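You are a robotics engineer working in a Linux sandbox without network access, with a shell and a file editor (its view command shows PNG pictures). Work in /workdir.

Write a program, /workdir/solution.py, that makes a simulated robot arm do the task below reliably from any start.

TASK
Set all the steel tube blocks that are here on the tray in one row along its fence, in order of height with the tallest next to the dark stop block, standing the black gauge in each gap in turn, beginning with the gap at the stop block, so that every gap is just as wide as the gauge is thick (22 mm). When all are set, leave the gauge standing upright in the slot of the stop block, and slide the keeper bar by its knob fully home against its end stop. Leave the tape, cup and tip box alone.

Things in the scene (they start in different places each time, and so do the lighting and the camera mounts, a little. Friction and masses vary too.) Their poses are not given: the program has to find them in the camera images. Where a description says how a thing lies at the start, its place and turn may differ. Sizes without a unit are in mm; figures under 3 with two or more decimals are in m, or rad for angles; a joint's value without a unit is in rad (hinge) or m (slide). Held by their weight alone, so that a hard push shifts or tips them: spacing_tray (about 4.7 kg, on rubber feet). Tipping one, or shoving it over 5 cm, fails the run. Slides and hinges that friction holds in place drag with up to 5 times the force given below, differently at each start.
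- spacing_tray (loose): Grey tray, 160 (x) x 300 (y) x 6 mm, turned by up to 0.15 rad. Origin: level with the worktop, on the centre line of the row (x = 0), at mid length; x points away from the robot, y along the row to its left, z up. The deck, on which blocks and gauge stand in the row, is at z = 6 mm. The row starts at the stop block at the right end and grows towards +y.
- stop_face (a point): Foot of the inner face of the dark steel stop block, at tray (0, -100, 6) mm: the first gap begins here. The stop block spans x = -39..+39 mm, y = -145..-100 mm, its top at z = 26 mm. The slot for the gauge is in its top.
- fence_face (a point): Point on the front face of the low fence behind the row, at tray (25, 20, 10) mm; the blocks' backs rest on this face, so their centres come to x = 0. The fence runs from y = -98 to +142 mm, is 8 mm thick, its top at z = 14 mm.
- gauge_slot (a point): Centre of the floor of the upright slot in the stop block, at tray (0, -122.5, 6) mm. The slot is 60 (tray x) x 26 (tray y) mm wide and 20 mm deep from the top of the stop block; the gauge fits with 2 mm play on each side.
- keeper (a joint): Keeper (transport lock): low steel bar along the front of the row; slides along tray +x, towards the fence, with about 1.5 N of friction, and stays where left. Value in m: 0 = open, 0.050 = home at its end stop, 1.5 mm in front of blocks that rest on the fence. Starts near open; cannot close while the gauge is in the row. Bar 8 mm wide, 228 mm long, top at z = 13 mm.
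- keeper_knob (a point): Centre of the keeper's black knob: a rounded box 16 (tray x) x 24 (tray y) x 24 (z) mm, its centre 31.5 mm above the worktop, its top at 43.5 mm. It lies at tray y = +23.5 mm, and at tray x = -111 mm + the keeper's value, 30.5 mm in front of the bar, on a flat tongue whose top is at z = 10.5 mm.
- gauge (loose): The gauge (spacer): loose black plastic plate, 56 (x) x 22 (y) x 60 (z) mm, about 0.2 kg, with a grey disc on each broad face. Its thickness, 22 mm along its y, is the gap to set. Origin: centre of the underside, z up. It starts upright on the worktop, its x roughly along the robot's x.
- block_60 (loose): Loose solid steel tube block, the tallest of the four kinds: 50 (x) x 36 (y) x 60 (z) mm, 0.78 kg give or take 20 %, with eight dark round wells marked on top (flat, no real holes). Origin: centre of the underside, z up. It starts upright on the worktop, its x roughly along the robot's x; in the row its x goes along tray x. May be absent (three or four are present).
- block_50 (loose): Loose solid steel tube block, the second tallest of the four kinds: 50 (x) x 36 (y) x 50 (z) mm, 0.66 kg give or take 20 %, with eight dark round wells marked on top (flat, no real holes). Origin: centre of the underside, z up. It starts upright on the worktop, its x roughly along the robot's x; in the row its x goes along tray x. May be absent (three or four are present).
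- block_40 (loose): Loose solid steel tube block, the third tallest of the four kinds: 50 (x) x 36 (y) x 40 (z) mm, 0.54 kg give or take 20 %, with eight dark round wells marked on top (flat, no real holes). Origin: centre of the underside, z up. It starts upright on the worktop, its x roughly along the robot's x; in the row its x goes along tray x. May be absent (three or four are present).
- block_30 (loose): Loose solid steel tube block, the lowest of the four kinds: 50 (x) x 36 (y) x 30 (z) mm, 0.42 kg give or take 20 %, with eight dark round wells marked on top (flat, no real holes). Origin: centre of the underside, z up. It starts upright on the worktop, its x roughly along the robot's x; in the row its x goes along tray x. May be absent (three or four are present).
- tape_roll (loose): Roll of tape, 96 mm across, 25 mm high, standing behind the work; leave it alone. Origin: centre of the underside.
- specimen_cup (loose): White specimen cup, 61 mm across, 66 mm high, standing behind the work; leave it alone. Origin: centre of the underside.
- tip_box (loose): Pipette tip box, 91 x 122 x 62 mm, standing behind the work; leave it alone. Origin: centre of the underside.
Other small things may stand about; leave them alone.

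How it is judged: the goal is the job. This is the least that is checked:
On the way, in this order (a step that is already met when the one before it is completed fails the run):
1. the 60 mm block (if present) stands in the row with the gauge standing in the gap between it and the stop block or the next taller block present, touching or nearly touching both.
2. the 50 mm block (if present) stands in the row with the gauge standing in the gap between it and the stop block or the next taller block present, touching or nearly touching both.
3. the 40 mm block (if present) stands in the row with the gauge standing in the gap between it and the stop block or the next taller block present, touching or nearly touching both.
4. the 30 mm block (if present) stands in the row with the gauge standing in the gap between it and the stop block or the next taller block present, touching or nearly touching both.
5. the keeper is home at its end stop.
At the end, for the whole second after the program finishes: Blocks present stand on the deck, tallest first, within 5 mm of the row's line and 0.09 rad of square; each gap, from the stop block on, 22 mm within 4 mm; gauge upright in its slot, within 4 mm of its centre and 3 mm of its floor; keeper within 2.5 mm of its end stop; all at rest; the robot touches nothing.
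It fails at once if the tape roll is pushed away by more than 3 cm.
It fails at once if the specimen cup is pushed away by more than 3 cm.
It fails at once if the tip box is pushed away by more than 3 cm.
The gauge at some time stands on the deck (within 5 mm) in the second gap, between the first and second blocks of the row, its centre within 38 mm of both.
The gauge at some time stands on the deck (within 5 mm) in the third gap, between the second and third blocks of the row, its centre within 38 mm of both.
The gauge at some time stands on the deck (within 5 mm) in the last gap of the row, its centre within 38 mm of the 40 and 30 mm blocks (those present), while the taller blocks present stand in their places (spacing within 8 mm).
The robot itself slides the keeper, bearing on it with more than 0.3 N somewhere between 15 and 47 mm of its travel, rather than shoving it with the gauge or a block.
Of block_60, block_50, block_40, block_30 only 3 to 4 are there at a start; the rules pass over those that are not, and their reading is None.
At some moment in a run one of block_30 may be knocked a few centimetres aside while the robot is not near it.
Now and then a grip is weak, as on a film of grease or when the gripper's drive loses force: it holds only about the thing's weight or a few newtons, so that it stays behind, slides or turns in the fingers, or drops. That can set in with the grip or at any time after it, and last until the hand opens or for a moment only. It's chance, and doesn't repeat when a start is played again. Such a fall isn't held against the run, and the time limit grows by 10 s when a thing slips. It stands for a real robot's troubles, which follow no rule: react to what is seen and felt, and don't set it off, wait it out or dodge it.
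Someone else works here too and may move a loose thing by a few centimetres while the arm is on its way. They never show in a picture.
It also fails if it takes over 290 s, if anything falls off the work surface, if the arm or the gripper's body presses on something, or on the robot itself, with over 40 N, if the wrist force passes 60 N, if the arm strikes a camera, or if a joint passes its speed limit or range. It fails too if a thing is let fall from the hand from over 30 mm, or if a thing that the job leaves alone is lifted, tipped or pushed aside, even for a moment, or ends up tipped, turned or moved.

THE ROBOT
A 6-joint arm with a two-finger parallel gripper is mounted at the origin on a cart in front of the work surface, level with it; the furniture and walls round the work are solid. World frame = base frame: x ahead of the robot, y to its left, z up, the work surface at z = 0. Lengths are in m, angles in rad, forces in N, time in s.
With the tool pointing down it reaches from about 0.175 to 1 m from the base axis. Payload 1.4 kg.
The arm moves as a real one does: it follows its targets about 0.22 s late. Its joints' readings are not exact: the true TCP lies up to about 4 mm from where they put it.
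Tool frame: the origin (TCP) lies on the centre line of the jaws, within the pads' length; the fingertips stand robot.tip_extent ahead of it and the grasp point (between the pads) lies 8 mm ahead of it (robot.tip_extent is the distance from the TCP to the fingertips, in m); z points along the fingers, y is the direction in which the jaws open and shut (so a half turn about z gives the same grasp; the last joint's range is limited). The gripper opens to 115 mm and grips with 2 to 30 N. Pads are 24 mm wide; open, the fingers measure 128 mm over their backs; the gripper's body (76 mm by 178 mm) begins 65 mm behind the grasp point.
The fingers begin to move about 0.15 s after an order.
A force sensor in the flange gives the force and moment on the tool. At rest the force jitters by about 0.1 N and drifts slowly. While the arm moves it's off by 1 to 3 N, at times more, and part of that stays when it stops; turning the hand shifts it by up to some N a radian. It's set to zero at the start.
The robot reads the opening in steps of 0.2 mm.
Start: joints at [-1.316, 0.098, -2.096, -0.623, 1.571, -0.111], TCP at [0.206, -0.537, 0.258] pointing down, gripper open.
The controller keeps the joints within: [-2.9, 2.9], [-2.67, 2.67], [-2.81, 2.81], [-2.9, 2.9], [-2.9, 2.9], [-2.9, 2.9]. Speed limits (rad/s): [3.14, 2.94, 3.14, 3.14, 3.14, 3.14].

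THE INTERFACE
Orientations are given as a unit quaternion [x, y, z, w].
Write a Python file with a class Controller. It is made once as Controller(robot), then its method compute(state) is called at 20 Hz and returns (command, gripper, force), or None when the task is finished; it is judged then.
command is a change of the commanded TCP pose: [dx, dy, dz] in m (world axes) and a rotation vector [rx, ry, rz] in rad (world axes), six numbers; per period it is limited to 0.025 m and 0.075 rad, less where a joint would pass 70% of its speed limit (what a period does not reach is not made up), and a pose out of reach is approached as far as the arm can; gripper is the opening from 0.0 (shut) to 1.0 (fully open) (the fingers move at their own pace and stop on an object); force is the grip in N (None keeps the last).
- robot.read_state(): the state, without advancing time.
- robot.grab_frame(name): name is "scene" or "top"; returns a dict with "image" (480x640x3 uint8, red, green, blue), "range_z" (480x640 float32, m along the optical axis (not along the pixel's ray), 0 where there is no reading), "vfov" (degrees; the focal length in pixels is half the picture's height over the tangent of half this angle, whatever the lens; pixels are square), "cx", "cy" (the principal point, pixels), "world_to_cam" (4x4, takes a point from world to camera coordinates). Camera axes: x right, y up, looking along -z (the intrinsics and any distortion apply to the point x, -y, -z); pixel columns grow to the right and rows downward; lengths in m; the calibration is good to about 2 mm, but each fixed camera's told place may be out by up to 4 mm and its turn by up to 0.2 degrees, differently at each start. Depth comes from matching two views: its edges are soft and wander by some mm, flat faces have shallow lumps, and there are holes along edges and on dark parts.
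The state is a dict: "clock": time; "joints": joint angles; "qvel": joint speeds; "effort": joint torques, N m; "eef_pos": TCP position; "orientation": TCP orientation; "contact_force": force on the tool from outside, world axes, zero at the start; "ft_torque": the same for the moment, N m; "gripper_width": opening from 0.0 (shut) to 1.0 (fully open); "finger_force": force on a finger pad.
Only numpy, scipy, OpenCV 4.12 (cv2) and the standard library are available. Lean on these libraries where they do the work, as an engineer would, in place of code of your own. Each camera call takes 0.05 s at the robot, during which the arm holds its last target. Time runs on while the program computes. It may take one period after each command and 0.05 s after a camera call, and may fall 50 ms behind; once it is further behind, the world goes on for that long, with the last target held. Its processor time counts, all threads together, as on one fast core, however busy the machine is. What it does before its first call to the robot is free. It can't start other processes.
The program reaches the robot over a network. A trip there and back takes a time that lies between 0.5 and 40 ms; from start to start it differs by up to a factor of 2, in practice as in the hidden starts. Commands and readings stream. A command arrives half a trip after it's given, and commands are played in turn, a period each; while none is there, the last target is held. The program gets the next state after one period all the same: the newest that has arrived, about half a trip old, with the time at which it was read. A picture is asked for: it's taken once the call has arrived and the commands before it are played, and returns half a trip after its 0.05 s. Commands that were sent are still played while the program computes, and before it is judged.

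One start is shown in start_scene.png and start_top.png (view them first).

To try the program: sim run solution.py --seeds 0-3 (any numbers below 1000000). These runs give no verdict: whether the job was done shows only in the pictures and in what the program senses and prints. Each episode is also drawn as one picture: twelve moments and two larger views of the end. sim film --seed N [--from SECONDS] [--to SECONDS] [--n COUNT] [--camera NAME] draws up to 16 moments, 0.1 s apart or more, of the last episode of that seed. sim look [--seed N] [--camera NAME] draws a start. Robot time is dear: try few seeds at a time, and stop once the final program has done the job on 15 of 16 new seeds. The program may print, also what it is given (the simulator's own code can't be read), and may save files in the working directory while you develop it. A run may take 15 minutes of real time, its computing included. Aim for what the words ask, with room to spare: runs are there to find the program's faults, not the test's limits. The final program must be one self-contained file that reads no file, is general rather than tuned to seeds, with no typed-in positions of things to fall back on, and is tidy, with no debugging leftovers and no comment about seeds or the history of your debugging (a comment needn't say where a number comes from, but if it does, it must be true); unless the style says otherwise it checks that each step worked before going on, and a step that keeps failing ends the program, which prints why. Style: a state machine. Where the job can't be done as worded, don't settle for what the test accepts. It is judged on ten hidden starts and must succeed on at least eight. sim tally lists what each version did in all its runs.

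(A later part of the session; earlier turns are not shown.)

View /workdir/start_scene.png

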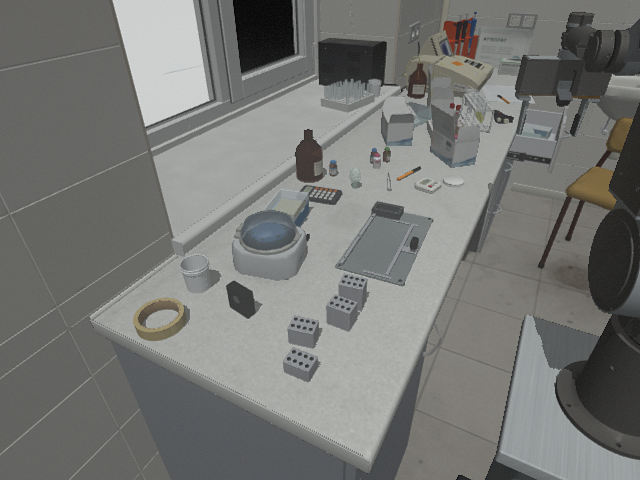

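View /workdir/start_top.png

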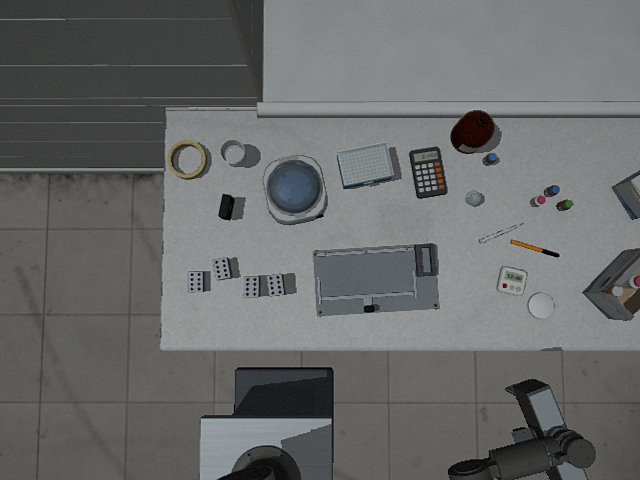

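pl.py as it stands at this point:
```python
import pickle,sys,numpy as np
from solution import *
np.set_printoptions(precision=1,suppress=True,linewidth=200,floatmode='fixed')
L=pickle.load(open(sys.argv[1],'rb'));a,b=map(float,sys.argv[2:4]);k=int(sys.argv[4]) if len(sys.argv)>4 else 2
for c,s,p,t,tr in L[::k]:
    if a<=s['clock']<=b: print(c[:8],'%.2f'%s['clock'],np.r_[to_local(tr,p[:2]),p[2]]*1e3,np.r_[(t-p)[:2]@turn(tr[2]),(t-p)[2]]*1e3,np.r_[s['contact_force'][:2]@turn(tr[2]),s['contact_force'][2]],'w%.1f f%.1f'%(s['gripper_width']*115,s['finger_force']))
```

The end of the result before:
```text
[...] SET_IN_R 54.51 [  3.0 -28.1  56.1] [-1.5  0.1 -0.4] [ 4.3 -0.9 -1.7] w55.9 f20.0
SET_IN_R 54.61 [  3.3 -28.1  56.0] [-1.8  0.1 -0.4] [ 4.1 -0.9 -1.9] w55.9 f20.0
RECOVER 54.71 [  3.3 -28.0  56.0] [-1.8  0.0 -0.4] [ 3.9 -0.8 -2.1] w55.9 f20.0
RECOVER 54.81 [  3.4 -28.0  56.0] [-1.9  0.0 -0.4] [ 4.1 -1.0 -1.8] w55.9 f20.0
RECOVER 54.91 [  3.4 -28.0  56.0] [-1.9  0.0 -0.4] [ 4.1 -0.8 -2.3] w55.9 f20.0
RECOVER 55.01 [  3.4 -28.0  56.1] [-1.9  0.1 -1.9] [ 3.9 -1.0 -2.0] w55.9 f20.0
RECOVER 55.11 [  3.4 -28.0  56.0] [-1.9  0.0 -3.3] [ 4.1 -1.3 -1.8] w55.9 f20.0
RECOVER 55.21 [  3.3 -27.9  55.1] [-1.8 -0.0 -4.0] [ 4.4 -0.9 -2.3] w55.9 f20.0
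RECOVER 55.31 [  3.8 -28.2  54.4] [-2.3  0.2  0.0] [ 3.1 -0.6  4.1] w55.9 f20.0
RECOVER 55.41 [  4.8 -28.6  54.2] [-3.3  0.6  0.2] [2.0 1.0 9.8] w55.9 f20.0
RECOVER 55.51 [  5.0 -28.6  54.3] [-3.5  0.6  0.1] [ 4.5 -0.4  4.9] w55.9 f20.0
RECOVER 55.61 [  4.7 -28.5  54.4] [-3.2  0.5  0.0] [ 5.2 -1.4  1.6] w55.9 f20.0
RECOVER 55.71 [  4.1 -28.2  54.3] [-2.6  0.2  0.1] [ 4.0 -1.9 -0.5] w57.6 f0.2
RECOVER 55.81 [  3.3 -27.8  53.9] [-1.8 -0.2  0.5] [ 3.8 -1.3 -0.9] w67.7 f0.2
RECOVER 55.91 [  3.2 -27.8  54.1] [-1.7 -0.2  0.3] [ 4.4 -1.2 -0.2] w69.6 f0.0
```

```bash
cd /workdir; python3 pl.py logs/a.log 0 49 5
```

```text
SURVEY 0.00 [ 205.5 -536.3  237.7] [0.0 0.0 0.0] [0.0 0.0 0.0] w114.9 f0.0
SURVEY 0.24 [ 205.6 -536.5  238.0] [-0.1  0.3 -0.3] [-0.4 -0.0 -0.2] w114.9 f0.0
TOUCH_OF 0.91 [-278.7 -296.2  238.4] [ 2.4  1.9 -1.7] [-0.1 -0.5 -0.2] w114.9 f0.0
TOUCH_OF 1.16 [-275.0 -294.6  238.1] [ 32.5  26.7 -24.9] [-0.4 -0.4  0.3] w92.7 f0.0
TOUCH_OF 1.41 [-243.6 -270.6  216.4] [ 59.3  48.4 -43.8] [-0.6  1.0 -0.6] w53.0 f0.0
TOUCH_OF 1.66 [-188.6 -227.6  177.6] [ 63.3  51.8 -46.1] [ 1.5 -0.1  0.9] w13.3 f0.0
TOUCH_OF 1.91 [-130.4 -181.1  136.0] [ 64.1  51.6 -45.7] [ 2.9 -0.8  0.1] w0.4 f0.0
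TOUCH_OF 2.16 [ -71.6 -134.9   94.9] [ 58.8  47.4 -41.9] [ 2.1 -0.7 -0.9] w0.4 f0.0
TOUCH_OF 2.41 [-19.6 -93.3  57.4] [ 24.0  19.2 -16.3] [ 5.1 -0.8 -0.8] w0.4 f0.0
TOUCH_OF 2.66 [  1.2 -75.8  42.1] [ 3.3  1.8 -5.8] [ 4.3 -1.1 -0.3] w0.4 f0.0
TOUCH_OF 2.91 [  4.1 -74.9  38.6] [ 0.4  0.9 -8.6] [ 4.8 -1.7 -0.1] w0.4 f0.0
TOUCH_OF 3.16 [  4.5 -74.5  31.0] [  0.0   0.5 -11.0] [ 4.1 -1.6 -0.6] w0.4 f0.0
TOUCH_OF 3.41 [  4.3 -74.1  21.0] [ 0.2  0.1 -3.0] [ 3.5 -1.6 -0.0] w0.4 f0.0
TOUCH_OF 3.66 [  4.5 -74.1  18.4] [-0.0  0.1 -1.4] [ 4.1 -1.4 -0.4] w0.4 f0.0
TOUCH_OF 3.91 [  4.7 -74.2  17.6] [-0.2  0.2 -3.1] [ 4.5 -1.0 -0.4] w0.4 f0.0
TOUCH_OF 4.16 [  4.5 -74.1  14.8] [-0.0  0.1 -2.8] [ 4.5 -1.7 -0.0] w0.4 f0.0
TOUCH_OF 4.41 [  4.6 -74.1  12.3] [-0.1  0.1 -2.8] [ 3.9 -1.0 -0.4] w0.4 f0.0
TOUCH_OF 4.66 [  4.6 -74.1   9.8] [-0.1  0.1 -2.8] [ 4.2 -1.6  0.0] w0.4 f0.0
TOUCH_OF 4.91 [  4.6 -74.2   7.7] [-0.1  0.2  3.0] [-6.3  5.3 16.8] w0.4 f8.5
TOUCH_OF 5.16 [  4.6 -74.1   8.3] [-0.1  0.1  2.4] [ 3.5 -1.9 -0.7] w0.4 f0.0
TOUCH_OF 5.41 [  4.9 -74.2  10.5] [-0.4 -0.8  0.2] [ 4.1 -0.9 -0.4] w0.4 f0.0
TOUCH_OF 5.66 [  4.7 -74.4  10.6] [-0.2 -3.1  0.1] [ 4.6 -1.2 -0.3] w0.4 f0.0
TOUCH_OF 5.91 [  4.7 -77.2  11.3] [-0.2 -2.8 -0.6] [ 4.6 -1.3 -0.1] w0.4 f0.0
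TOUCH_OF 6.16 [  4.7 -80.0  11.3] [-0.2 -2.5 -0.6] [ 4.2 -0.7 -0.3] w0.4 f0.0
TOUCH_OF 6.41 [  4.5 -82.4  10.8] [-0.0 -2.6 -0.1] [ 4.5 -1.0 -0.2] w0.4 f0.0
TOUCH_OF 6.66 [  4.6 -84.9  10.8] [-0.1 -2.6 -0.1] [ 4.6 -0.6 -0.0] w0.4 f0.0
TOUCH_OF 6.91 [  4.6 -87.4  10.8] [-0.1 -2.6 -0.1] [ 3.7 -0.5  0.1] w0.4 f0.0
TOUCH_OF 7.16 [  4.6 -89.9  10.8] [-0.1 -2.6 -0.1] [ 4.3 -0.4  0.6] w0.4 f0.0
TOUCH_OF 7.41 [  4.6 -92.3  10.8] [-0.1 -2.7 -0.1] [3.4 0.6 0.9] w0.4 f0.9
TOUCH_OF 7.66 [  4.6 -92.3  10.6] [-0.1  3.0  0.1] [4.4 0.8 1.3] w0.4 f0.9
TOUCH_OF 7.91 [  4.0 -90.3   9.9] [1.0 0.9 0.8] [ 4.6 -0.9  0.0] w0.4 f0.0
TOUCH_OF 8.16 [  4.6 -89.4  10.4] [2.9 0.1 0.3] [ 4.3 -1.2 -0.2] w0.4 f0.0
TOUCH_OF 8.41 [  7.7 -89.8  11.9] [ 2.3  0.4 -1.2] [ 3.9 -1.4  0.1] w0.4 f0.0
TOUCH_OF 8.66 [  9.9 -89.5  11.0] [ 2.6  0.1 -0.3] [ 4.0 -1.8 -0.6] w0.4 f0.0
TOUCH_OF 8.91 [ 12.4 -89.5  10.8] [ 2.6  0.1 -0.2] [ 4.1 -1.5 -0.0] w0.4 f0.0
TOUCH_OF 9.16 [ 14.8 -89.5  10.8] [ 2.7  0.1 -0.1] [ 4.2 -1.2 -0.1] w0.4 f0.0
TOUCH_OF 9.41 [ 16.2 -89.5  10.6] [-3.1  0.2  0.1] [-7.7  2.7 11.9] w0.4 f6.3
TOUCH_OF 9.66 [ 14.2 -88.6   9.7] [-1.1 -0.7  0.9] [ 4.5 -2.0  0.1] w0.4 f0.0
TOUCH_OF 9.91 [ 15.8 -84.9   9.1] [-0.3 -0.1 11.5] [ 4.3 -1.5  0.0] w0.4 f0.0
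TOUCH_OF 10.16 [ 15.3 -84.9  19.5] [ 0.2 -0.1 23.6] [ 3.8 -0.4 -1.4] w0.4 f0.0
PICK 10.41 [ 16.3 -85.6  41.8] [-0.8  0.6  9.9] [ 3.6 -0.9  0.2] w0.4 f0.0
PICK 10.66 [ 14.8 -84.7  51.0] [ 0.7 -0.3 34.9] [ 5.5 -2.1 -0.5] w22.9 f0.0
PICK 10.91 [ 15.2 -84.9  83.4] [ 0.3 -0.1 38.3] [ 5.7 -1.8 -0.7] w62.3 f0.0
PICK 11.16 [ 15.9 -85.3 119.1] [-0.4  0.5 13.9] [ 3.2 -0.5 -1.1] w77.9 f0.0
PICK 11.41 [ 15.7 -85.0 132.0] [ 2.3 25.5  1.0] [ 4.5 -1.9 -0.8] w77.9 f0.0
PICK 11.66 [ 17.9 -59.2 131.6] [ 8.0 78.6  1.4] [ 4.5 -3.1  0.8] w77.9 f0.0
PICK 11.91 [ 25.7  13.4 132.5] [ 9.0 93.0  0.5] [ 5.0 -1.3  1.0] w77.9 f0.0
PICK 12.16 [ 34.3  99.1 132.7] [ 9.0 94.4  0.3] [ 3.2 -0.5 -1.6] w77.9 f0.0
PICK 12.41 [ 42.6 185.8 133.1] [ 9.5 94.7 -0.1] [ 1.0  0.5 -0.8] w77.9 f0.0
PICK 12.66 [ 51.3 272.4 133.7] [ 9.3 94.0 -0.7] [ 2.2 -1.5  0.3] w77.9 f0.0
PICK 12.91 [ 59.6 356.9 133.7] [ 6.0 59.3 -0.7] [ 1.5 -0.2 -1.0] w77.9 f0.0
PICK 13.16 [ 64.4 409.3 133.3] [ 1.6 10.4 -3.4] [1.5 0.6 0.4] w77.9 f0.0
PICK 13.41 [ 65.9 417.9 129.5] [  0.0   1.9 -24.0] [0.7 0.3 0.2] w77.9 f0.0
PICK 13.66 [ 66.2 418.9 107.0] [ -0.2   0.8 -26.5] [ 0.8 -0.1  0.1] w77.9 f0.0
PICK 13.91 [ 66.0 419.4  82.4] [ -0.0   0.3 -14.4] [ 0.6 -0.9  0.3] w77.9 f0.0
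PICK 14.22 [ 65.9 419.6  68.9] [ 0.0  0.2 -2.3] [0.8 0.4 0.1] w77.9 f0.0
PICK 14.47 [ 66.3 419.7  67.7] [-0.3  0.0 -4.9] [ 1.1 -0.2  0.2] w77.9 f0.0
PICK 14.72 [ 66.0 419.6  63.3] [-0.1  0.1 -4.1] [ 0.7 -0.3 -0.0] w77.9 f0.0
PICK 14.97 [ 66.0 419.6  59.7] [-0.1  0.1 -5.5] [ 0.7  0.3 -0.1] w77.9 f0.0
PICK 15.22 [ 66.0 419.6  54.7] [-0.0  0.1 -7.6] [1.0 0.2 0.4] w77.9 f0.0
PICK 15.47 [ 65.6 419.5  47.4] [ 0.3  0.2 -7.4] [ 0.7 -0.2  0.0] w77.9 f0.0
PICK 15.72 [ 65.6 419.5  41.0] [ 0.3  0.2 -1.0] [1.7 0.4 0.2] w77.9 f0.0
PICK 15.97 [ 66.0 419.6  40.4] [-0.1  0.1 -0.4] [ 0.5  0.7 -0.1] w77.9 f0.0
PICK 16.23 [ 66.2 419.7  40.5] [-0.3  0.1 -0.5] [0.2 0.1 1.2] w55.9 f20.0
CARRY 16.48 [ 66.2 419.7  40.5] [-0.3  0.1 15.6] [1.7 0.8 0.0] w55.9 f20.0
CARRY 16.73 [ 65.9 419.6  53.6] [0.0 0.1 9.4] [ 0.8  1.0 -2.5] w55.9 f20.0
CARRY 16.98 [ 66.5 419.7  63.3] [-1.0 -0.1 -0.3] [ 0.8 -0.4 -2.2] w55.9 f20.0
CARRY 17.23 [ 64.1 419.2  62.1] [-28.4  -4.0   0.9] [ 1.7 -0.4 -2.5] w55.9 f20.0
CARRY 17.48 [ 38.0 415.1  62.1] [-16.0  -2.5   0.9] [ 1.6  1.1 -3.5] w55.9 f20.0
CARRY 17.73 [ 23.8 412.2  63.7] [ -3.5 -30.0  -0.7] [ 0.2  1.0 -2.3] w55.9 f20.0
CARRY 17.98 [ 20.8 384.3  62.7] [ -2.8 -46.3   0.3] [-0.1  1.1 -1.4] w55.9 f20.0
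CARRY 18.23 [ 18.7 340.9  63.3] [ -3.1 -47.1  -0.3] [ 1.0 -1.6 -2.3] w55.9 f20.0
CARRY 18.48 [ 16.2 297.1  63.2] [ -3.1 -47.5  -0.2] [ 2.0  0.3 -3.1] w55.9 f20.0
CARRY 18.73 [ 13.7 253.0  63.2] [ -3.0 -47.6  -0.2] [ 2.1  0.4 -2.3] w55.9 f20.0
CARRY 18.98 [ 11.3 208.8  63.2] [ -3.0 -47.6  -0.2] [ 1.4 -0.4 -3.1] w55.9 f20.0
CARRY 19.23 [  8.7 164.7  63.2] [ -2.8 -47.6  -0.2] [ 1.7  0.0 -1.1] w55.9 f20.0
CARRY 19.48 [  6.2 120.5  64.2] [ -2.7 -47.7  -1.2] [ 2.2 -0.8 -2.6] w55.9 f20.0
CARRY 19.73 [ 3.8 76.4 64.0] [ -2.7 -47.8  -1.0] [ 2.4 -0.3 -1.8] w55.9 f20.0
CARRY 19.98 [ 1.6 32.3 63.2] [ -3.0 -47.9  -0.2] [ 4.0 -1.8 -2.1] w55.9 f20.0
CARRY 20.23 [ -0.7 -11.8  63.1] [ -3.0 -47.5  -0.1] [ 2.7 -0.8 -2.4] w55.9 f20.0
CARRY 20.48 [ -3.0 -54.3  63.1] [ -1.5 -19.0  -0.1] [ 3.8 -1.5 -1.9] w55.9 f20.0
CARRY 20.73 [ -4.5 -71.9  62.9] [ -0.0 -10.9   0.1] [ 4.1 -0.7 -2.6] w55.9 f20.0
CARRY 20.98 [ -4.1 -80.9  63.3] [-0.4 -2.1 -0.3] [ 4.8 -1.3 -2.3] w55.9 f20.0
SET_IN_R 21.23 [ -4.6 -82.6  62.6] [ 0.1 -0.4 -4.2] [ 4.9 -1.1 -1.5] w55.9 f20.0
SET_IN_R 21.48 [ -4.5 -82.9  58.5] [ 0.0 -0.1 -4.9] [ 4.1 -1.0 -1.9] w55.9 f20.0
SET_IN_R 21.73 [ -4.5 -83.1  54.0] [-0.0  0.1 -5.1] [ 4.4 -1.1 -1.6] w55.9 f20.0
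SET_IN_R 21.98 [ -4.5 -83.1  49.5] [-0.0  0.1 -1.5] [ 3.8 -1.1 -1.6] w55.9 f20.0
SET_IN_R 22.23 [ -4.4 -83.1  48.3] [-0.1 -1.1 -0.3] [ 4.2 -1.0 -2.1] w55.9 f20.0
SET_IN_R 22.48 [ -4.3 -84.3  48.4] [-0.2 -1.1 -0.4] [ 4.6 -0.9 -2.0] w55.9 f20.0
SET_IN_R 22.73 [ -4.3 -85.6  48.3] [-0.2 -0.6 -0.3] [ 4.4 -1.4 -2.4] w55.9 f20.0
SET_IN_R 22.98 [ -4.4 -86.2  48.2] [-0.1 -0.7 -0.2] [ 4.4 -0.8 -2.0] w55.9 f20.0
SET_IN_R 23.23 [ -4.4 -87.0  48.1] [-0.1 -0.7 -0.1] [ 3.8 -0.8 -1.9] w55.9 f20.0
SET_IN_R 23.48 [ -4.4 -87.7  48.1] [-0.1 -0.7 -0.1] [ 4.3 -1.1 -2.0] w55.9 f20.0
SET_IN_R 23.73 [ -4.5 -88.4  48.1] [-0.0 -0.6 -0.1] [ 4.2 -0.5 -1.6] w55.9 f20.0
SET_IN_R 23.98 [ -4.5 -88.5  47.9] [0.7 0.0 0.1] [ 4.1  0.9 -1.7] w55.9 f20.0
SET_IN_R 24.23 [ -4.2 -88.6  47.8] [1.7 0.1 0.2] [ 4.1  3.0 -1.1] w55.9 f20.0
SET_IN_R 24.48 [ -3.0 -88.6  47.7] [1.7 0.1 0.3] [ 1.5  3.1 -1.1] w55.9 f20.0
SET_IN_R 24.73 [ -2.9 -88.5  47.4] [-0.3  0.1  0.6] [-0.8  3.5 -0.2] w55.9 f20.0
SET_IN_R 24.98 [ -3.0 -88.5  47.4] [-0.2  0.0 -0.3] [ 2.5  1.5 -2.2] w55.9 f20.0
SET_IN_R 25.23 [ -3.1 -88.4  47.4] [-0.1 -0.0 -1.8] [ 2.1  1.3 -3.2] w55.9 f20.0
SET_IN_R 25.48 [ -3.0 -88.5  46.7] [-0.2  0.1  0.0] [-5.5  6.6 10.9] w55.9 f20.0
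RELEASE 25.73 [ -3.0 -88.5  46.7] [-0.2  0.1 -0.0] [-5.0  6.1  9.9] w55.9 f20.0
RELEASE 25.98 [ -2.4 -89.3  47.5] [-0.8  0.9 -0.8] [ 4.0 -1.2  0.5] w67.7 f0.0
RELEASE 26.23 [ -2.6 -89.2  47.2] [-0.6  0.8 -0.1] [ 4.2 -1.3  0.2] w70.0 f0.0
RELEASE 26.48 [ -3.1 -88.9  48.1] [-0.1  0.4 24.3] [ 4.2 -1.8 -0.5] w70.0 f0.0
SURVEY 26.73 [ -3.1 -88.8  70.1] [-0.2  0.5 13.9] [ 3.8 -2.2 -0.1] w70.0 f0.0
SURVEY 26.98 [ -3.1 -88.8  84.4] [-18.0  17.3   0.7] [ 4.2 -1.4 -0.1] w70.0 f0.0
SURVEY 27.23 [-21.9 -71.5  83.6] [-54.9  52.6   4.8] [ 5.0 -2.2 -0.2] w70.0 f0.0
SURVEY 27.48 [-72.6 -23.1  87.2] [-65.5  62.2   4.8] [ 3.3 -0.0  0.5] w70.0 f0.0
SURVEY 27.73 [-132.9   34.3   91.4] [-66.5  62.8   4.2] [ 2.6 -0.9 -0.9] w70.0 f0.0
SURVEY 27.98 [-194.3   92.5   95.3] [-60.8  57.2   3.7] [ 4.1 -1.3 -1.0] w70.0 f0.0
SURVEY 28.23 [-244.2  143.3  100.0] [-28.7  23.2   0.0] [ 1.8  0.1 -0.1] w70.0 f0.0
SURVEY 28.48 [-251.3  160.4  106.2] [-21.7   6.2  -6.2] [ 2.9 -1.3 -0.2] w70.0 f0.0
PICK 29.07 [-252.4  162.7  106.4] [ 0.2  0.1 -0.0] [ 3.4 -0.8 -0.2] w70.0 f0.0
PICK 29.32 [-250.5  163.2  107.1] [18.0 15.2 -4.0] [ 3.4 -1.3  0.7] w71.7 f0.0
PICK 29.57 [-232.4  179.1  102.9] [ 61.9  48.0 -10.0] [ 1.0 -1.0 -0.9] w71.9 f0.0
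PICK 29.82 [-176.0  221.5   93.6] [ 72.8  58.5 -11.7] [2.9 1.8 0.5] w71.9 f0.0
PICK 30.07 [-110.1  272.8   82.2] [46.0 37.9 -6.8] [ 2.9 -0.3  0.4] w71.9 f0.0
PICK 30.32 [-69.5 306.0  74.4] [ 8.1  6.9 -1.6] [ 2.6 -0.2 -0.4] w71.9 f0.0
PICK 30.57 [-61.7 311.8  73.0] [ 0.4  1.0 -5.0] [ 2.4 -1.2 -0.1] w71.9 f0.0
PICK 30.89 [-60.2 312.5  68.3] [-1.2  0.4 -2.5] [ 1.8 -0.5  0.6] w71.9 f0.0
PICK 31.14 [-59.7 312.8  66.6] [-1.7  0.1 -4.5] [ 2.1 -0.2  0.7] w71.9 f0.0
PICK 31.39 [-59.8 312.8  62.6] [-1.5  0.0 -4.1] [ 1.9 -0.1  0.2] w71.9 f0.0
PICK 31.64 [-59.7 312.8  59.1] [-1.7  0.0 -6.3] [ 1.8 -0.1  0.5] w71.9 f0.0
PICK 31.89 [-59.6 312.8  53.6] [-1.7 -0.0 -7.9] [ 2.2 -0.2  0.1] w71.9 f0.0
PICK 32.14 [-59.7 312.8  46.4] [-1.6 -0.0 -6.4] [ 1.7 -0.3  0.8] w71.9 f0.0
PICK 32.39 [-60.0 312.8  40.7] [-1.4  0.0 -0.7] [2.2 0.2 0.3] w71.9 f0.0
PICK 32.64 [-59.6 312.9  40.7] [-1.8 -0.0 -0.7] [ 2.2 -0.7  0.4] w70.2 f0.0
CARRY 32.89 [-59.5 312.9  40.6] [-1.8 -0.0  0.0] [ 0.1 -0.7  3.8] w49.9 f30.0
CARRY 33.14 [-60.4 312.8  40.7] [-1.0  0.0 19.3] [ 3.8  0.4 -8.1] w49.9 f30.0
CARRY 33.39 [-60.1 312.8  57.5] [-1.3  0.0  5.5] [ 0.9  0.1 -6.9] w49.9 f30.0
CARRY 33.64 [-60.0 312.8  62.9] [1.1 0.4 0.1] [ 2.4  0.0 -8.8] w49.9 f30.0
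CARRY 33.89 [-56.3 313.4  63.1] [34.4  5.4 -0.1] [ 1.2 -1.5 -7.3] w49.9 f30.0
CARRY 34.14 [-22.1 318.4  63.7] [37.4  6.0 -0.7] [ 2.7 -0.7 -7.9] w49.9 f30.0
CARRY 34.39 [ 13.1 323.6  63.4] [ 4.3 -5.8 -0.4] [ 2.5 -0.6 -8.7] w49.9 f30.0
CARRY 34.64 [ 17.5 316.9  62.5] [ -2.3 -40.8   0.5] [ 2.0  1.5 -7.8] w49.9 f30.0
CARRY 34.89 [ 16.7 278.9  63.1] [ -3.8 -47.0  -0.1] [ 1.8  1.9 -7.7] w49.9 f30.0
CARRY 35.14 [ 14.9 235.0  63.3] [ -4.3 -47.3  -0.3] [ 4.6 -2.2 -8.0] w49.9 f30.0
CARRY 35.39 [ 12.5 190.9  63.3] [ -4.2 -47.4  -0.3] [ 3.3 -0.2 -8.1] w49.9 f30.0
CARRY 35.64 [  9.7 146.9  63.5] [ -3.6 -47.6  -0.5] [ 4.0 -0.4 -8.8] w49.9 f30.0
CARRY 35.89 [  7.7 102.7  64.4] [ -3.9 -47.5  -1.4] [ 3.5 -0.8 -7.4] w49.9 f30.0
CARRY 36.14 [ 5.8 58.8 63.6] [ -4.3 -47.9  -0.6] [ 2.2 -0.4 -8.4] w49.9 f30.0
CARRY 36.39 [ 3.7 14.8 63.3] [ -4.4 -47.6  -0.3] [ 3.1 -0.2 -8.9] w49.9 f30.0
CARRY 36.64 [  1.6 -27.7  63.3] [ -3.1 -19.0  -0.3] [ 4.6 -2.5 -9.2] w49.9 f30.0
CARRY 36.89 [  0.1 -45.3  63.0] [ -1.6 -10.9  -0.0] [ 4.5 -0.7 -8.2] w49.9 f30.0
CARRY 37.14 [  0.5 -54.2  63.5] [-2.0 -2.3 -0.5] [ 4.3 -1.7 -7.5] w49.9 f30.0
SET_IN_R 37.39 [ -0.0 -56.0  62.7] [-1.5 -0.5 -4.4] [ 4.5 -1.8 -7.9] w49.9 f30.0
SET_IN_R 37.64 [  0.1 -56.3  58.7] [-1.6 -0.2 -5.1] [ 4.1 -1.5 -8.2] w49.9 f30.0
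SET_IN_R 37.89 [ -0.0 -56.5  54.1] [-1.5 -0.0 -5.2] [ 3.0 -1.7 -7.7] w49.9 f29.9
SET_IN_R 38.14 [ -0.1 -56.5  49.5] [-1.4 -0.0 -1.5] [ 3.5 -1.4 -8.1] w49.9 f30.0
SET_IN_R 38.39 [ -0.0 -56.5  48.3] [-1.5 -1.2 -0.3] [ 3.3 -1.2 -7.9] w49.9 f29.9
SET_IN_R 38.64 [ -0.0 -57.5  48.2] [-1.5 -1.4 -0.2] [ 1.7 -0.3 -8.4] w49.9 f29.9
SET_IN_R 38.89 [ -0.0 -58.8  48.2] [-1.5 -0.8 -0.2] [ 1.5 -0.7 -8.1] w49.9 f29.9
SET_IN_R 39.14 [ -0.0 -59.6  48.2] [-1.2  0.1 -0.2] [ 0.4  0.5 -8.0] w49.9 f29.9
SET_IN_R 39.39 [  0.0 -59.8  48.2] [-0.0  0.4 -0.2] [-1.1  0.4 -7.5] w49.9 f29.9
SET_IN_R 39.64 [  0.1 -60.1  47.7] [-0.3  0.7  0.3] [-3.0  0.2 -6.9] w49.9 f29.9
SET_IN_R 39.89 [  0.1 -60.1  47.6] [-0.3  0.7 -0.2] [-3.4 -0.2 -6.7] w49.9 f29.9
SET_IN_R 40.14 [  0.1 -60.2  47.2] [-0.3  0.8  0.0] [-6.0  0.7 -1.6] w49.9 f29.9
RELEASE 40.39 [  0.2 -60.3  47.2] [-0.4  0.8  0.1] [-10.1   3.3   4.1] w49.9 f20.0
RELEASE 40.64 [  3.9 -61.6  50.1] [-4.1  2.2 -2.9] [ 4.2 -1.2  0.5] w61.7 f0.0
RELEASE 40.89 [  2.9 -60.4  49.0] [-3.1  0.9 -1.4] [ 3.8 -0.8  0.2] w64.0 f0.0
RELEASE 41.14 [  1.4 -59.4  48.3] [-1.6 -0.1 24.3] [ 4.4 -1.1 -0.4] w64.0 f0.0
SURVEY 41.39 [  1.4 -59.4  70.1] [-1.8  0.1 13.9] [ 5.1 -0.8  0.1] w64.0 f0.0
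SURVEY 41.64 [  1.7 -59.4  84.6] [-20.9  15.7   0.6] [ 4.4 -1.6 -0.2] w64.0 f0.0
SURVEY 41.89 [-18.2 -43.2  83.8] [-60.0  48.4   4.7] [ 3.6 -1.9 -0.2] w64.0 f0.0
SURVEY 42.14 [-72.0   1.7  87.6] [-71.1  57.3   4.8] [ 4.9 -1.9 -0.8] w64.0 f0.0
SURVEY 42.39 [-136.0   54.9   92.0] [-72.1  57.9   4.2] [ 3.8 -1.1  0.4] w64.0 f0.0
SURVEY 42.64 [-200.8  108.7   96.2] [-60.9  48.5   3.1] [ 4.8 -1.8  0.1] w64.0 f0.0
SURVEY 42.89 [-246.9  151.1  101.5] [-26.2  15.5  -1.5] [ 2.7  0.6 -1.1] w64.0 f0.0
SURVEY 43.14 [-251.9  162.0  105.8] [-21.1   4.6  -5.8] [ 3.3 -0.3 -0.1] w64.0 f0.0
PICK 43.74 [-252.6  163.3  106.1] [ 0.7 -0.8 -0.1] [ 2.6 -0.5 -0.0] w64.0 f0.0
PICK 43.99 [-250.5  162.4  106.0] [ 24.1 -25.2  -2.6] [ 2.7 -1.2  0.3] w75.6 f0.0
PICK 44.24 [-226.9  139.3  103.7] [ 57.5 -59.2  -6.0] [ 4.9  0.6 -0.2] w77.9 f0.0
PICK 44.49 [-173.9   87.2   97.8] [ 63.9 -66.6  -6.0] [ 4.3  0.4 -0.6] w77.9 f0.0
PICK 44.74 [-114.6   28.0   91.5] [ 63.9 -66.8  -5.7] [ 3.3 -1.6 -1.9] w77.9 f0.0
PICK 44.99 [-55.6 -31.1  85.1] [ 47.1 -49.9  -3.6] [ 5.0 -1.2 -0.0] w77.9 f0.0
PICK 45.24 [-13.0 -74.2  79.9] [ 10.0 -12.3   0.6] [ 3.8 -2.7  0.3] w77.9 f0.0
PICK 45.49 [ -3.4 -84.2  79.1] [ 0.4 -2.3 -5.1] [ 4.1 -1.8 -0.0] w77.9 f0.0
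PICK 45.81 [ -1.7 -85.9  74.3] [-1.3 -0.6 -1.7] [ 4.0 -1.1  0.2] w77.9 f0.0
PICK 46.06 [ -1.0 -86.5  73.4] [-2.0  0.0 -4.6] [ 4.4 -1.2  0.3] w77.9 f0.0
PICK 46.31 [ -1.1 -86.4  69.4] [-1.9  0.0 -4.2] [ 4.4 -1.4 -0.5] w77.9 f0.0
PICK 46.56 [ -1.1 -86.5  65.9] [-1.9  0.1 -5.7] [ 4.8 -1.4  0.1] w77.9 f0.0
PICK 46.81 [ -1.0 -86.5  61.1] [-2.0  0.1 -8.0] [ 3.9 -0.9  0.8] w77.9 f0.0
PICK 47.06 [ -1.2 -86.4  53.9] [-1.8 -0.0 -7.9] [ 3.8 -1.2 -0.2] w77.9 f0.0
PICK 47.31 [ -1.2 -86.4  47.4] [-1.8 -0.1 -1.4] [ 4.6 -0.9  0.3] w77.9 f0.0
PICK 47.56 [ -1.0 -86.5  46.7] [-2.0  0.1 -0.7] [ 4.4 -1.3 -0.2] w77.9 f0.0
PICK 47.81 [ -2.6 -87.1  46.4] [-0.4  0.7 -0.4] [-14.1   4.5  21.6] w55.9 f20.0
CARRY 48.06 [ -2.7 -87.1  46.5] [-0.3  0.6 16.8] [-6.3  0.5  8.1] w55.9 f20.0
CARRY 48.31 [ -2.0 -86.5  60.5] [-1.0  0.1 27.4] [ 4.8 -2.0 -2.3] w55.9 f20.0
CARRY 48.56 [ -0.8 -86.9  87.1] [-2.2  0.5 24.7] [ 3.5 -0.9 -1.8] w55.9 f20.0
CARRY 48.81 [ -0.6 -86.8 109.6] [-2.4  0.3  5.4] [ 3.7 -1.3 -2.4] w55.9 f20.0
```

```bash
cd /workdir; python3 pl.py logs/a.log 66 68.6 1; echo; python3 pl.py logs/a.log 81.4 83.4 1; echo;  python3 pl.py logs/a.log 98 100 1; python3 -c "
import pickle,numpy as np
L=pickle.load(open('logs/a.log','rb'));q=np.array([l[1]['joints'] for l in L]);print(q.min(0),q.max(0));print([l[1]['joints'] for l in L if 28.4<l[1]['clock']<28.6])"
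```

```text
SET_IN_R 66.02 [ 0.3  1.9 46.0] [-1.8 -0.1 -5.2] [ 4.6 -1.2 -6.9] w49.9 f30.0
SET_IN_R 66.07 [ 0.3  1.9 45.2] [-1.8 -0.0 -5.3] [ 4.8 -1.6 -6.7] w49.9 f30.0
SET_IN_R 66.12 [ 0.9  1.6 44.8] [-2.4  0.2  1.5] [ 3.3 -0.6  0.7] w49.9 f30.0
SET_IN_R 66.17 [ 1.7  1.2 44.8] [-3.2  0.6  1.5] [ 2.8 -0.7  2.5] w49.9 f30.0
SET_IN_R 66.22 [ 2.3  0.9 44.7] [-3.8  0.9  1.6] [ 1.7 -0.3  6.9] w49.9 f30.0
SET_IN_R 66.27 [ 2.5  0.8 44.8] [-4.0  1.0  1.5] [ 3.1 -0.7  3.8] w49.9 f30.0
SET_IN_R 66.32 [ 2.2  1.0 44.9] [-3.7  0.8  1.4] [ 4.8 -1.5 -0.5] w49.9 f30.0
SET_IN_R 66.37 [ 1.6  1.3 45.0] [-3.1  0.5  1.3] [ 4.8 -1.1 -3.9] w49.9 f30.0
SET_IN_R 66.42 [ 0.9  1.6 45.1] [-2.4  0.2  1.3] [ 4.8 -1.2 -5.9] w49.9 f30.0
SET_IN_R 66.47 [ 0.2  1.9 45.1] [-1.7 -0.1  1.2] [ 4.5 -0.6 -6.3] w49.9 f30.0
SET_IN_R 66.52 [-0.3  2.2 45.1] [-1.2 -0.4  1.2] [ 4.4 -1.1 -7.4] w49.9 f30.0
SET_IN_R 66.57 [-0.5  2.3 45.2] [-1.0 -0.4  1.1] [ 4.2 -1.4 -7.6] w49.9 f30.0
SET_IN_R 66.62 [-0.4  2.2 45.4] [-1.1 -0.4  0.9] [ 4.9 -1.1 -7.1] w49.9 f30.0
SET_IN_R 66.67 [-0.4  2.2 45.5] [-1.1 -0.7  0.8] [ 4.5 -1.6 -7.4] w49.9 f30.0
SET_IN_R 66.72 [-0.3  2.2 45.7] [-1.2 -1.0  0.6] [ 5.1 -1.4 -7.3] w49.9 f30.0
SET_IN_R 66.77 [-0.3  2.1 45.8] [-1.2 -1.4  0.5] [ 4.6 -1.1 -7.1] w49.9 f30.0
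SET_IN_R 66.82 [-0.3  2.1 45.9] [-1.2 -1.6  0.4] [ 4.5 -1.1 -7.4] w49.9 f30.0
SET_IN_R 66.87 [-0.3  1.9 46.0] [-1.2 -1.8  0.3] [ 4.6 -1.0 -7.5] w49.9 f30.0
SET_IN_R 66.92 [-0.2  1.7 46.1] [-1.3 -1.9  0.2] [ 4.5 -0.6 -7.0] w49.9 f30.0
SET_IN_R 66.97 [-0.1  1.3 46.2] [-1.4 -1.7  0.1] [ 4.8 -0.9 -7.6] w49.9 f30.0
SET_IN_R 67.02 [ 0.1  0.9 46.4] [-1.6 -1.5 -0.1] [ 4.4 -1.2 -7.2] w49.9 f30.0
SET_IN_R 67.07 [ 0.2  0.5 46.6] [-1.7 -1.2 -0.3] [ 4.9 -1.2 -7.3] w49.9 f30.0
SET_IN_R 67.12 [ 0.4  0.2 46.8] [-1.9 -1.0 -0.5] [ 4.6 -0.7 -7.3] w49.9 f30.0
SET_IN_R 67.17 [ 0.4 -0.1 46.9] [-1.9 -0.9 -0.6] [ 5.0 -0.6 -7.2] w49.9 f30.0
SET_IN_R 67.22 [ 0.4 -0.3 46.9] [-1.9 -0.8 -0.6] [ 4.8 -0.7 -6.6] w49.9 f30.0
SET_IN_R 67.27 [ 0.5 -0.5 47.0] [-2.0 -0.8 -0.7] [ 4.6 -1.0 -6.7] w49.9 f30.0
SET_IN_R 67.32 [ 0.5 -0.7 47.0] [-2.0 -0.7 -0.7] [ 4.3 -1.2 -6.7] w49.9 f30.0
SET_IN_R 67.37 [ 0.5 -0.8 47.1] [-2.0 -0.7 -0.7] [ 4.4 -1.1 -6.8] w49.9 f30.0
SET_IN_R 67.42 [ 0.5 -1.0 47.1] [-2.0 -0.7 -0.8] [ 4.6 -1.1 -6.7] w49.9 f30.0
SET_IN_R 67.47 [ 0.5 -1.2 47.2] [-2.0 -0.7 -0.8] [ 4.5 -1.0 -6.4] w49.9 f30.0
SET_IN_R 67.52 [ 0.6 -1.3 47.2] [-2.1 -0.7 -0.9] [ 4.1 -0.9 -7.0] w49.9 f30.0
SET_IN_R 67.57 [ 0.6 -1.5 47.3] [-2.1 -0.7 -0.9] [ 4.3 -1.3 -6.8] w49.9 f30.0
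SET_IN_R 67.62 [ 0.6 -1.6 47.3] [-2.1 -0.7 -1.0] [ 4.3 -1.0 -6.9] w49.9 f30.0
SET_IN_R 67.67 [ 0.6 -1.8 47.3] [-2.1 -0.7 -1.0] [ 4.7 -1.2 -7.0] w49.9 f30.0
SET_IN_R 67.72 [ 0.6 -1.9 47.2] [-2.1 -0.7 -0.9] [ 4.5 -0.9 -6.9] w49.9 f30.0
SET_IN_R 67.77 [ 0.5 -2.0 47.1] [-2.0 -0.8 -0.7] [ 4.5 -0.7 -6.9] w49.9 f30.0
SET_IN_R 67.82 [ 0.5 -2.1 46.9] [-2.0 -0.8 -0.6] [ 4.7 -0.4 -7.0] w49.9 f30.0
SET_IN_R 67.87 [ 0.4 -2.2 46.8] [-1.9 -0.8 -0.5] [ 4.7 -0.4 -6.7] w49.9 f30.0
SET_IN_R 67.92 [ 0.4 -2.4 46.8] [-1.9 -0.8 -0.4] [ 4.3 -0.5 -6.5] w49.9 f30.0
SET_IN_R 67.97 [ 0.4 -2.5 46.7] [-1.9 -0.9 -0.4] [ 4.4 -0.1 -6.2] w49.9 f30.0
SET_IN_R 68.02 [ 0.4 -2.6 46.7] [-1.9 -0.9 -0.4] [ 4.3  0.6 -6.4] w49.9 f30.0
SET_IN_R 68.07 [ 0.4 -2.7 46.7] [-1.9 -0.0 -0.3] [ 4.1  0.7 -6.3] w49.9 f30.0
SET_IN_R 68.12 [ 0.4 -2.7 46.6] [-1.7  0.1 -0.3] [ 3.9  0.9 -6.3] w49.9 f30.0
SET_IN_R 68.17 [ 0.4 -2.8 46.6] [-1.4  0.2 -0.3] [ 4.0  1.3 -6.3] w49.9 f30.0
SET_IN_R 68.22 [ 0.4 -2.9 46.6] [-1.2  0.2 -0.3] [ 4.1  0.9 -6.5] w49.9 f30.0
SET_IN_R 68.27 [ 0.4 -2.9 46.6] [-0.9  0.2 -0.3] [ 4.1  0.8 -6.2] w49.9 f30.0
SET_IN_R 68.32 [ 0.4 -2.9 46.6] [-0.7  0.2 -0.3] [ 3.9  1.0 -6.4] w49.9 f30.0
SET_IN_R 68.37 [ 0.5 -2.9 46.6] [-0.5  0.2 -0.3] [ 4.1  1.3 -6.7] w49.9 f30.0
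SET_IN_R 68.42 [ 0.6 -3.0 46.6] [-0.4  0.3 -0.2] [ 4.2  1.3 -6.8] w49.9 f30.0
SET_IN_R 68.47 [ 0.8 -3.1 46.5] [-0.3  0.4 -0.2] [ 3.9  1.4 -6.8] w49.9 f30.0
SET_IN_R 68.52 [ 1.0 -3.2 46.5] [-0.2  0.5 -0.2] [ 3.9  0.9 -6.9] w49.9 f30.0
SET_IN_R 68.57 [ 1.2 -3.3 46.6] [-0.2  0.6 -0.3] [ 4.1  0.5 -6.8] w49.9 f30.0

SET_IN_R 81.44 [-2.7 32.7 52.8] [-1.8  0.0 -4.8] [ 4.0 -1.0 -1.9] w58.8 f19.3
SET_IN_R 81.49 [-2.7 32.7 51.7] [-1.8 -0.0 -3.7] [ 3.9 -1.2 -1.0] w58.8 f19.3
SET_IN_R 81.54 [-2.8 32.7 50.7] [-1.7 -0.0 -2.7] [ 4.3 -1.3 -1.2] w58.8 f19.3
SET_IN_R 81.59 [-2.9 32.8 49.7] [-1.6 -0.1 -1.7] [ 4.4 -1.0 -1.3] w58.8 f19.3
SET_IN_R 81.64 [-2.9 32.8 49.0] [-1.6 -0.1 -1.0] [ 3.6 -1.2 -1.1] w58.8 f19.3
SET_IN_R 81.69 [-3.0 32.8 48.5] [-1.5 -0.1 -0.5] [ 4.0 -1.0 -1.6] w58.8 f19.3
SET_IN_R 81.74 [-3.0 32.8 48.4] [-1.5 -0.5 -0.4] [ 4.0 -1.0 -1.6] w58.8 f19.3
SET_IN_R 81.79 [-2.9 32.8 48.3] [-1.6 -0.9 -0.3] [ 3.9 -1.0 -1.6] w58.8 f19.3
SET_IN_R 81.84 [-2.9 32.8 48.4] [-1.6 -1.3 -0.4] [ 4.2 -0.8 -1.5] w58.8 f19.3
SET_IN_R 81.89 [-2.8 32.8 48.4] [-1.7 -1.7 -0.4] [ 4.4 -1.1 -1.5] w58.8 f19.3
SET_IN_R 81.94 [-2.8 32.8 48.4] [-1.7 -2.0 -0.4] [ 4.1 -0.8 -1.3] w58.8 f19.3
SET_IN_R 81.99 [-2.8 32.7 48.4] [-1.7 -2.2 -0.4] [ 4.1 -1.1 -1.4] w58.8 f19.3
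SET_IN_R 82.04 [-2.6 32.6 48.4] [-1.9 -2.2 -0.4] [ 4.3 -1.4 -1.7] w58.8 f19.3
SET_IN_R 82.09 [-2.5 32.3 48.5] [-2.0 -2.0 -0.5] [ 4.3 -1.5 -2.1] w58.8 f19.3
SET_IN_R 82.14 [-2.4 31.9 48.5] [-2.1 -1.8 -0.5] [ 3.9 -1.3 -1.8] w58.8 f19.3
SET_IN_R 82.19 [-2.4 31.5 48.5] [-2.1 -1.5 -0.5] [ 4.3 -1.3 -1.5] w58.8 f19.3
SET_IN_R 82.24 [-2.4 31.1 48.5] [-2.1 -1.3 -0.5] [ 4.6 -0.6 -2.0] w58.8 f19.3
SET_IN_R 82.29 [-2.4 30.8 48.5] [-2.1 -1.1 -0.5] [ 4.5 -0.7 -1.5] w58.8 f19.3
SET_IN_R 82.34 [-2.5 30.5 48.5] [-2.0 -1.0 -0.5] [ 4.1 -0.9 -1.6] w58.8 f19.3
SET_IN_R 82.39 [-2.5 30.3 48.5] [-2.0 -0.9 -0.5] [ 4.4 -0.9 -1.9] w58.8 f19.3
SET_IN_R 82.44 [-2.5 30.1 48.5] [-2.0 -0.8 -0.5] [ 4.2 -0.9 -1.7] w58.8 f19.3
SET_IN_R 82.49 [-2.5 29.9 48.5] [-2.0 -0.8 -0.5] [ 4.2 -0.8 -1.7] w58.8 f19.3
SET_IN_R 82.54 [-2.5 29.8 48.5] [-2.0 -0.9 -0.5] [ 4.6 -0.6 -1.3] w58.8 f19.3
SET_IN_R 82.59 [-2.5 29.7 48.4] [-2.0 -1.0 -0.4] [ 4.9 -0.0 -1.5] w58.8 f19.3
SET_IN_R 82.64 [-2.5 29.6 48.4] [-2.0 -1.0 -0.4] [ 4.3 -0.0 -1.2] w58.8 f19.3
SET_IN_R 82.69 [-2.6 29.5 48.4] [-1.9 -1.0 -0.4] [ 4.3 -0.0 -1.3] w58.8 f19.3
SET_IN_R 82.74 [-2.6 29.4 48.3] [-1.9 -1.0 -0.3] [ 4.0 -0.2 -1.5] w58.8 f19.3
SET_IN_R 82.79 [-2.6 29.2 48.3] [-1.9 -1.0 -0.3] [ 4.3 -0.2 -1.7] w58.8 f19.3
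SET_IN_R 82.84 [-2.7 29.0 48.3] [-1.8 -1.0 -0.3] [ 4.4 -0.3 -1.8] w58.8 f19.3
SET_IN_R 82.89 [-2.7 28.8 48.3] [-1.8 -1.0 -0.3] [ 4.1  0.1 -1.5] w58.8 f19.3
SET_IN_R 82.94 [-2.7 28.7 48.3] [-1.8 -0.0 -0.3] [ 4.3  0.1 -1.9] w58.8 f19.3
SET_IN_R 82.99 [-2.7 28.5 48.3] [-1.6  0.2 -0.3] [ 4.1  0.5 -1.6] w58.8 f19.3
SET_IN_R 83.04 [-2.7 28.3 48.3] [-1.3  0.4 -0.3] [ 4.3  0.1 -1.7] w58.8 f19.3
SET_IN_R 83.09 [-2.7 28.2 48.3] [-1.1  0.4 -0.3] [ 4.3  0.2 -1.9] w58.8 f19.3
SET_IN_R 83.14 [-2.7 28.2 48.3] [-0.8  0.4 -0.3] [ 4.3  0.3 -1.9] w58.8 f19.3
SET_IN_R 83.19 [-2.6 28.2 48.3] [-0.6  0.4 -0.3] [ 4.2  0.4 -1.8] w58.8 f19.3
SET_IN_R 83.24 [-2.5 28.2 48.3] [-0.5  0.5 -0.3] [ 4.5  0.1 -1.9] w58.8 f19.3
SET_IN_R 83.29 [-2.3 28.1 48.4] [-0.4  0.6 -0.4] [ 4.7  0.2 -1.9] w58.8 f19.3
SET_IN_R 83.34 [-2.1 28.0 48.4] [-0.4  0.7 -0.4] [ 4.2  0.3 -1.6] w58.8 f19.3
SET_IN_R 83.39 [-1.9 27.9 48.4] [-0.3  0.8 -0.4] [ 3.8  0.3 -2.0] w58.8 f19.3

SET_IN_R 98.02 [-0.1 53.0 36.4] [-1.4 -1.6  0.0] [ 4.4 -0.9 -5.4] w49.9 f29.9
SET_IN_R 98.07 [-0.0 52.6 36.5] [-1.5 -1.4 -0.1] [ 4.9 -0.8 -5.4] w49.9 f29.9
SET_IN_R 98.12 [ 0.1 52.2 36.6] [-1.6 -1.2 -0.2] [ 4.8 -0.9 -5.6] w49.9 f29.9
SET_IN_R 98.17 [ 0.3 51.9 36.8] [-1.8 -1.0 -0.4] [ 4.8 -0.8 -5.5] w49.9 f29.9
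SET_IN_R 98.22 [ 0.4 51.6 36.9] [-1.9 -0.8 -0.5] [ 4.9 -1.0 -5.2] w49.9 f29.9
SET_IN_R 98.27 [ 0.4 51.4 36.9] [-1.9 -0.8 -0.5] [ 4.6 -0.8 -4.9] w49.9 f29.9
SET_IN_R 98.32 [ 0.4 51.2 37.0] [-1.9 -0.7 -0.6] [ 4.5 -1.0 -5.0] w49.9 f29.9
SET_IN_R 98.37 [ 0.5 51.1 37.0] [-2.0 -0.7 -0.6] [ 4.7 -0.8 -4.9] w49.9 f29.9
SET_IN_R 98.42 [ 0.5 50.9 37.0] [-2.0 -0.7 -0.6] [ 4.6 -1.0 -5.1] w49.9 f29.9
SET_IN_R 98.47 [ 0.5 50.7 37.0] [-2.0 -0.7 -0.7] [ 4.2 -1.0 -5.2] w49.9 f29.9
SET_IN_R 98.52 [ 0.5 50.6 37.1] [-2.0 -0.7 -0.7] [ 4.6 -0.3 -5.3] w49.9 f29.9
SET_IN_R 98.57 [ 0.5 50.4 37.1] [-2.0 -0.7 -0.7] [ 4.9 -0.3 -5.0] w49.9 f29.9
SET_IN_R 98.62 [ 0.6 50.3 37.1] [-2.1 -0.7 -0.8] [ 4.8 -0.5 -5.0] w49.9 f29.9
SET_IN_R 98.67 [ 0.6 50.1 37.2] [-2.1 -0.7 -0.8] [ 4.6 -0.7 -4.9] w49.9 f29.9
SET_IN_R 98.72 [ 0.6 50.0 37.2] [-2.1 -0.7 -0.8] [ 4.6 -0.8 -5.2] w49.9 f29.9
SET_IN_R 98.77 [ 0.6 49.8 37.2] [-2.1 -0.7 -0.9] [ 4.6 -0.6 -5.1] w49.9 f29.9
SET_IN_R 98.82 [ 0.6 49.7 37.3] [-2.1 -0.7 -0.9] [ 4.3 -0.7 -5.1] w49.9 f29.9
SET_IN_R 98.87 [ 0.6 49.5 37.2] [-2.1 -0.7 -0.8] [ 4.5 -0.6 -5.1] w49.9 f29.9
SET_IN_R 98.92 [ 0.6 49.4 37.1] [-2.1 -0.7 -0.8] [ 4.2 -0.9 -4.8] w49.9 f29.9
SET_IN_R 98.97 [ 0.5 49.2 37.0] [-2.0 -0.7 -0.6] [ 4.1 -1.0 -5.3] w49.9 f29.9
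SET_IN_R 99.02 [ 0.5 49.1 36.9] [-2.0 -0.7 -0.6] [ 4.4 -0.3 -5.0] w49.9 f29.9
SET_IN_R 99.07 [ 0.5 49.0 36.8] [-2.0 -0.8 -0.5] [ 4.7  0.1 -4.5] w49.9 f29.9
SET_IN_R 99.12 [ 0.4 49.0 36.8] [-1.9 -0.9 -0.4] [ 4.6  0.4 -4.5] w49.9 f29.9
SET_IN_R 99.17 [ 0.4 48.9 36.7] [-1.9 -0.9 -0.4] [ 4.3  0.5 -4.6] w49.9 f29.9
SET_IN_R 99.22 [ 0.4 48.8 36.7] [-1.9 -0.9 -0.3] [ 4.4  0.2 -4.5] w49.9 f29.9
SET_IN_R 99.27 [ 0.3 48.6 36.7] [-1.8 -0.9 -0.3] [ 4.0  0.3 -4.5] w49.9 f29.9
SET_IN_R 99.32 [ 0.4 48.5 36.7] [-1.9 -0.9 -0.3] [ 4.0  0.8 -4.9] w49.9 f29.9
SET_IN_R 99.37 [ 0.3 48.4 36.6] [-1.8 -0.7 -0.3] [ 4.3  0.7 -4.6] w49.9 f29.9
SET_IN_R 99.42 [ 0.3 48.2 36.6] [-1.8 -0.6 -0.3] [ 4.4  0.9 -4.6] w49.9 f29.9
SET_IN_R 99.47 [ 0.3 48.1 36.6] [-1.8 -0.4 -0.2] [ 4.0  0.8 -5.0] w49.9 f29.9
SET_IN_R 99.52 [ 0.3 48.0 36.6] [-1.8 -0.3 -0.2] [ 4.0  0.7 -4.9] w49.9 f29.9
SET_IN_R 99.57 [ 0.3 47.9 36.6] [-1.8 -0.2 -0.3] [ 4.2  0.5 -5.1] w49.9 f29.9
SET_IN_R 99.62 [ 0.4 47.8 36.6] [-1.6 -0.2 -0.3] [ 3.9  0.3 -4.8] w49.9 f29.9
SET_IN_R 99.67 [ 0.4 47.8 36.6] [-1.4 -0.1 -0.3] [ 3.9  0.5 -5.4] w49.9 f29.9
SET_IN_R 99.72 [ 0.4 47.7 36.7] [-1.1 -0.1 -0.3] [ 3.9  0.7 -5.4] w49.9 f29.9
SET_IN_R 99.77 [ 0.4 47.7 36.7] [-0.9 -0.0 -0.3] [ 4.2  0.5 -5.4] w49.9 f29.9
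SET_IN_R 99.82 [ 0.5 47.6 36.7] [-0.8  0.0 -0.4] [ 3.8  0.6 -5.1] w49.9 f29.9
SET_IN_R 99.87 [ 0.7 47.6 36.7] [-0.7  0.1 -0.4] [ 3.9  0.4 -4.9] w49.9 f29.9
SET_IN_R 99.92 [ 0.9 47.5 36.8] [-0.6  0.2 -0.4] [ 3.9  0.6 -5.2] w49.9 f29.9
SET_IN_R 99.97 [ 1.1 47.4 36.8] [-0.6  0.3 -0.4] [ 4.2  0.9 -4.7] w49.9 f29.9
[-1.31640292 -0.21470703 -2.81023911 -1.28056715  1.56405357 -0.11140539] [ 0.08440504  0.69379717 -1.84773669 -0.62241785  1.57305481  1.85123249]
[array([-0.51314253, -0.20285891, -2.80916225, -1.02882391,  1.56933812,
        1.05934213]), array([-0.50931336, -0.20724885, -2.8096125 , -1.02324098,  1.56909837,
        1.06237944]), array([-0.50703001, -0.20903298, -2.80990329, -1.01948748,  1.56892468,
        1.06441442]), array([-0.50571114, -0.20955581, -2.81020528, -1.01692895,  1.56879233,
        1.06576046])]
```

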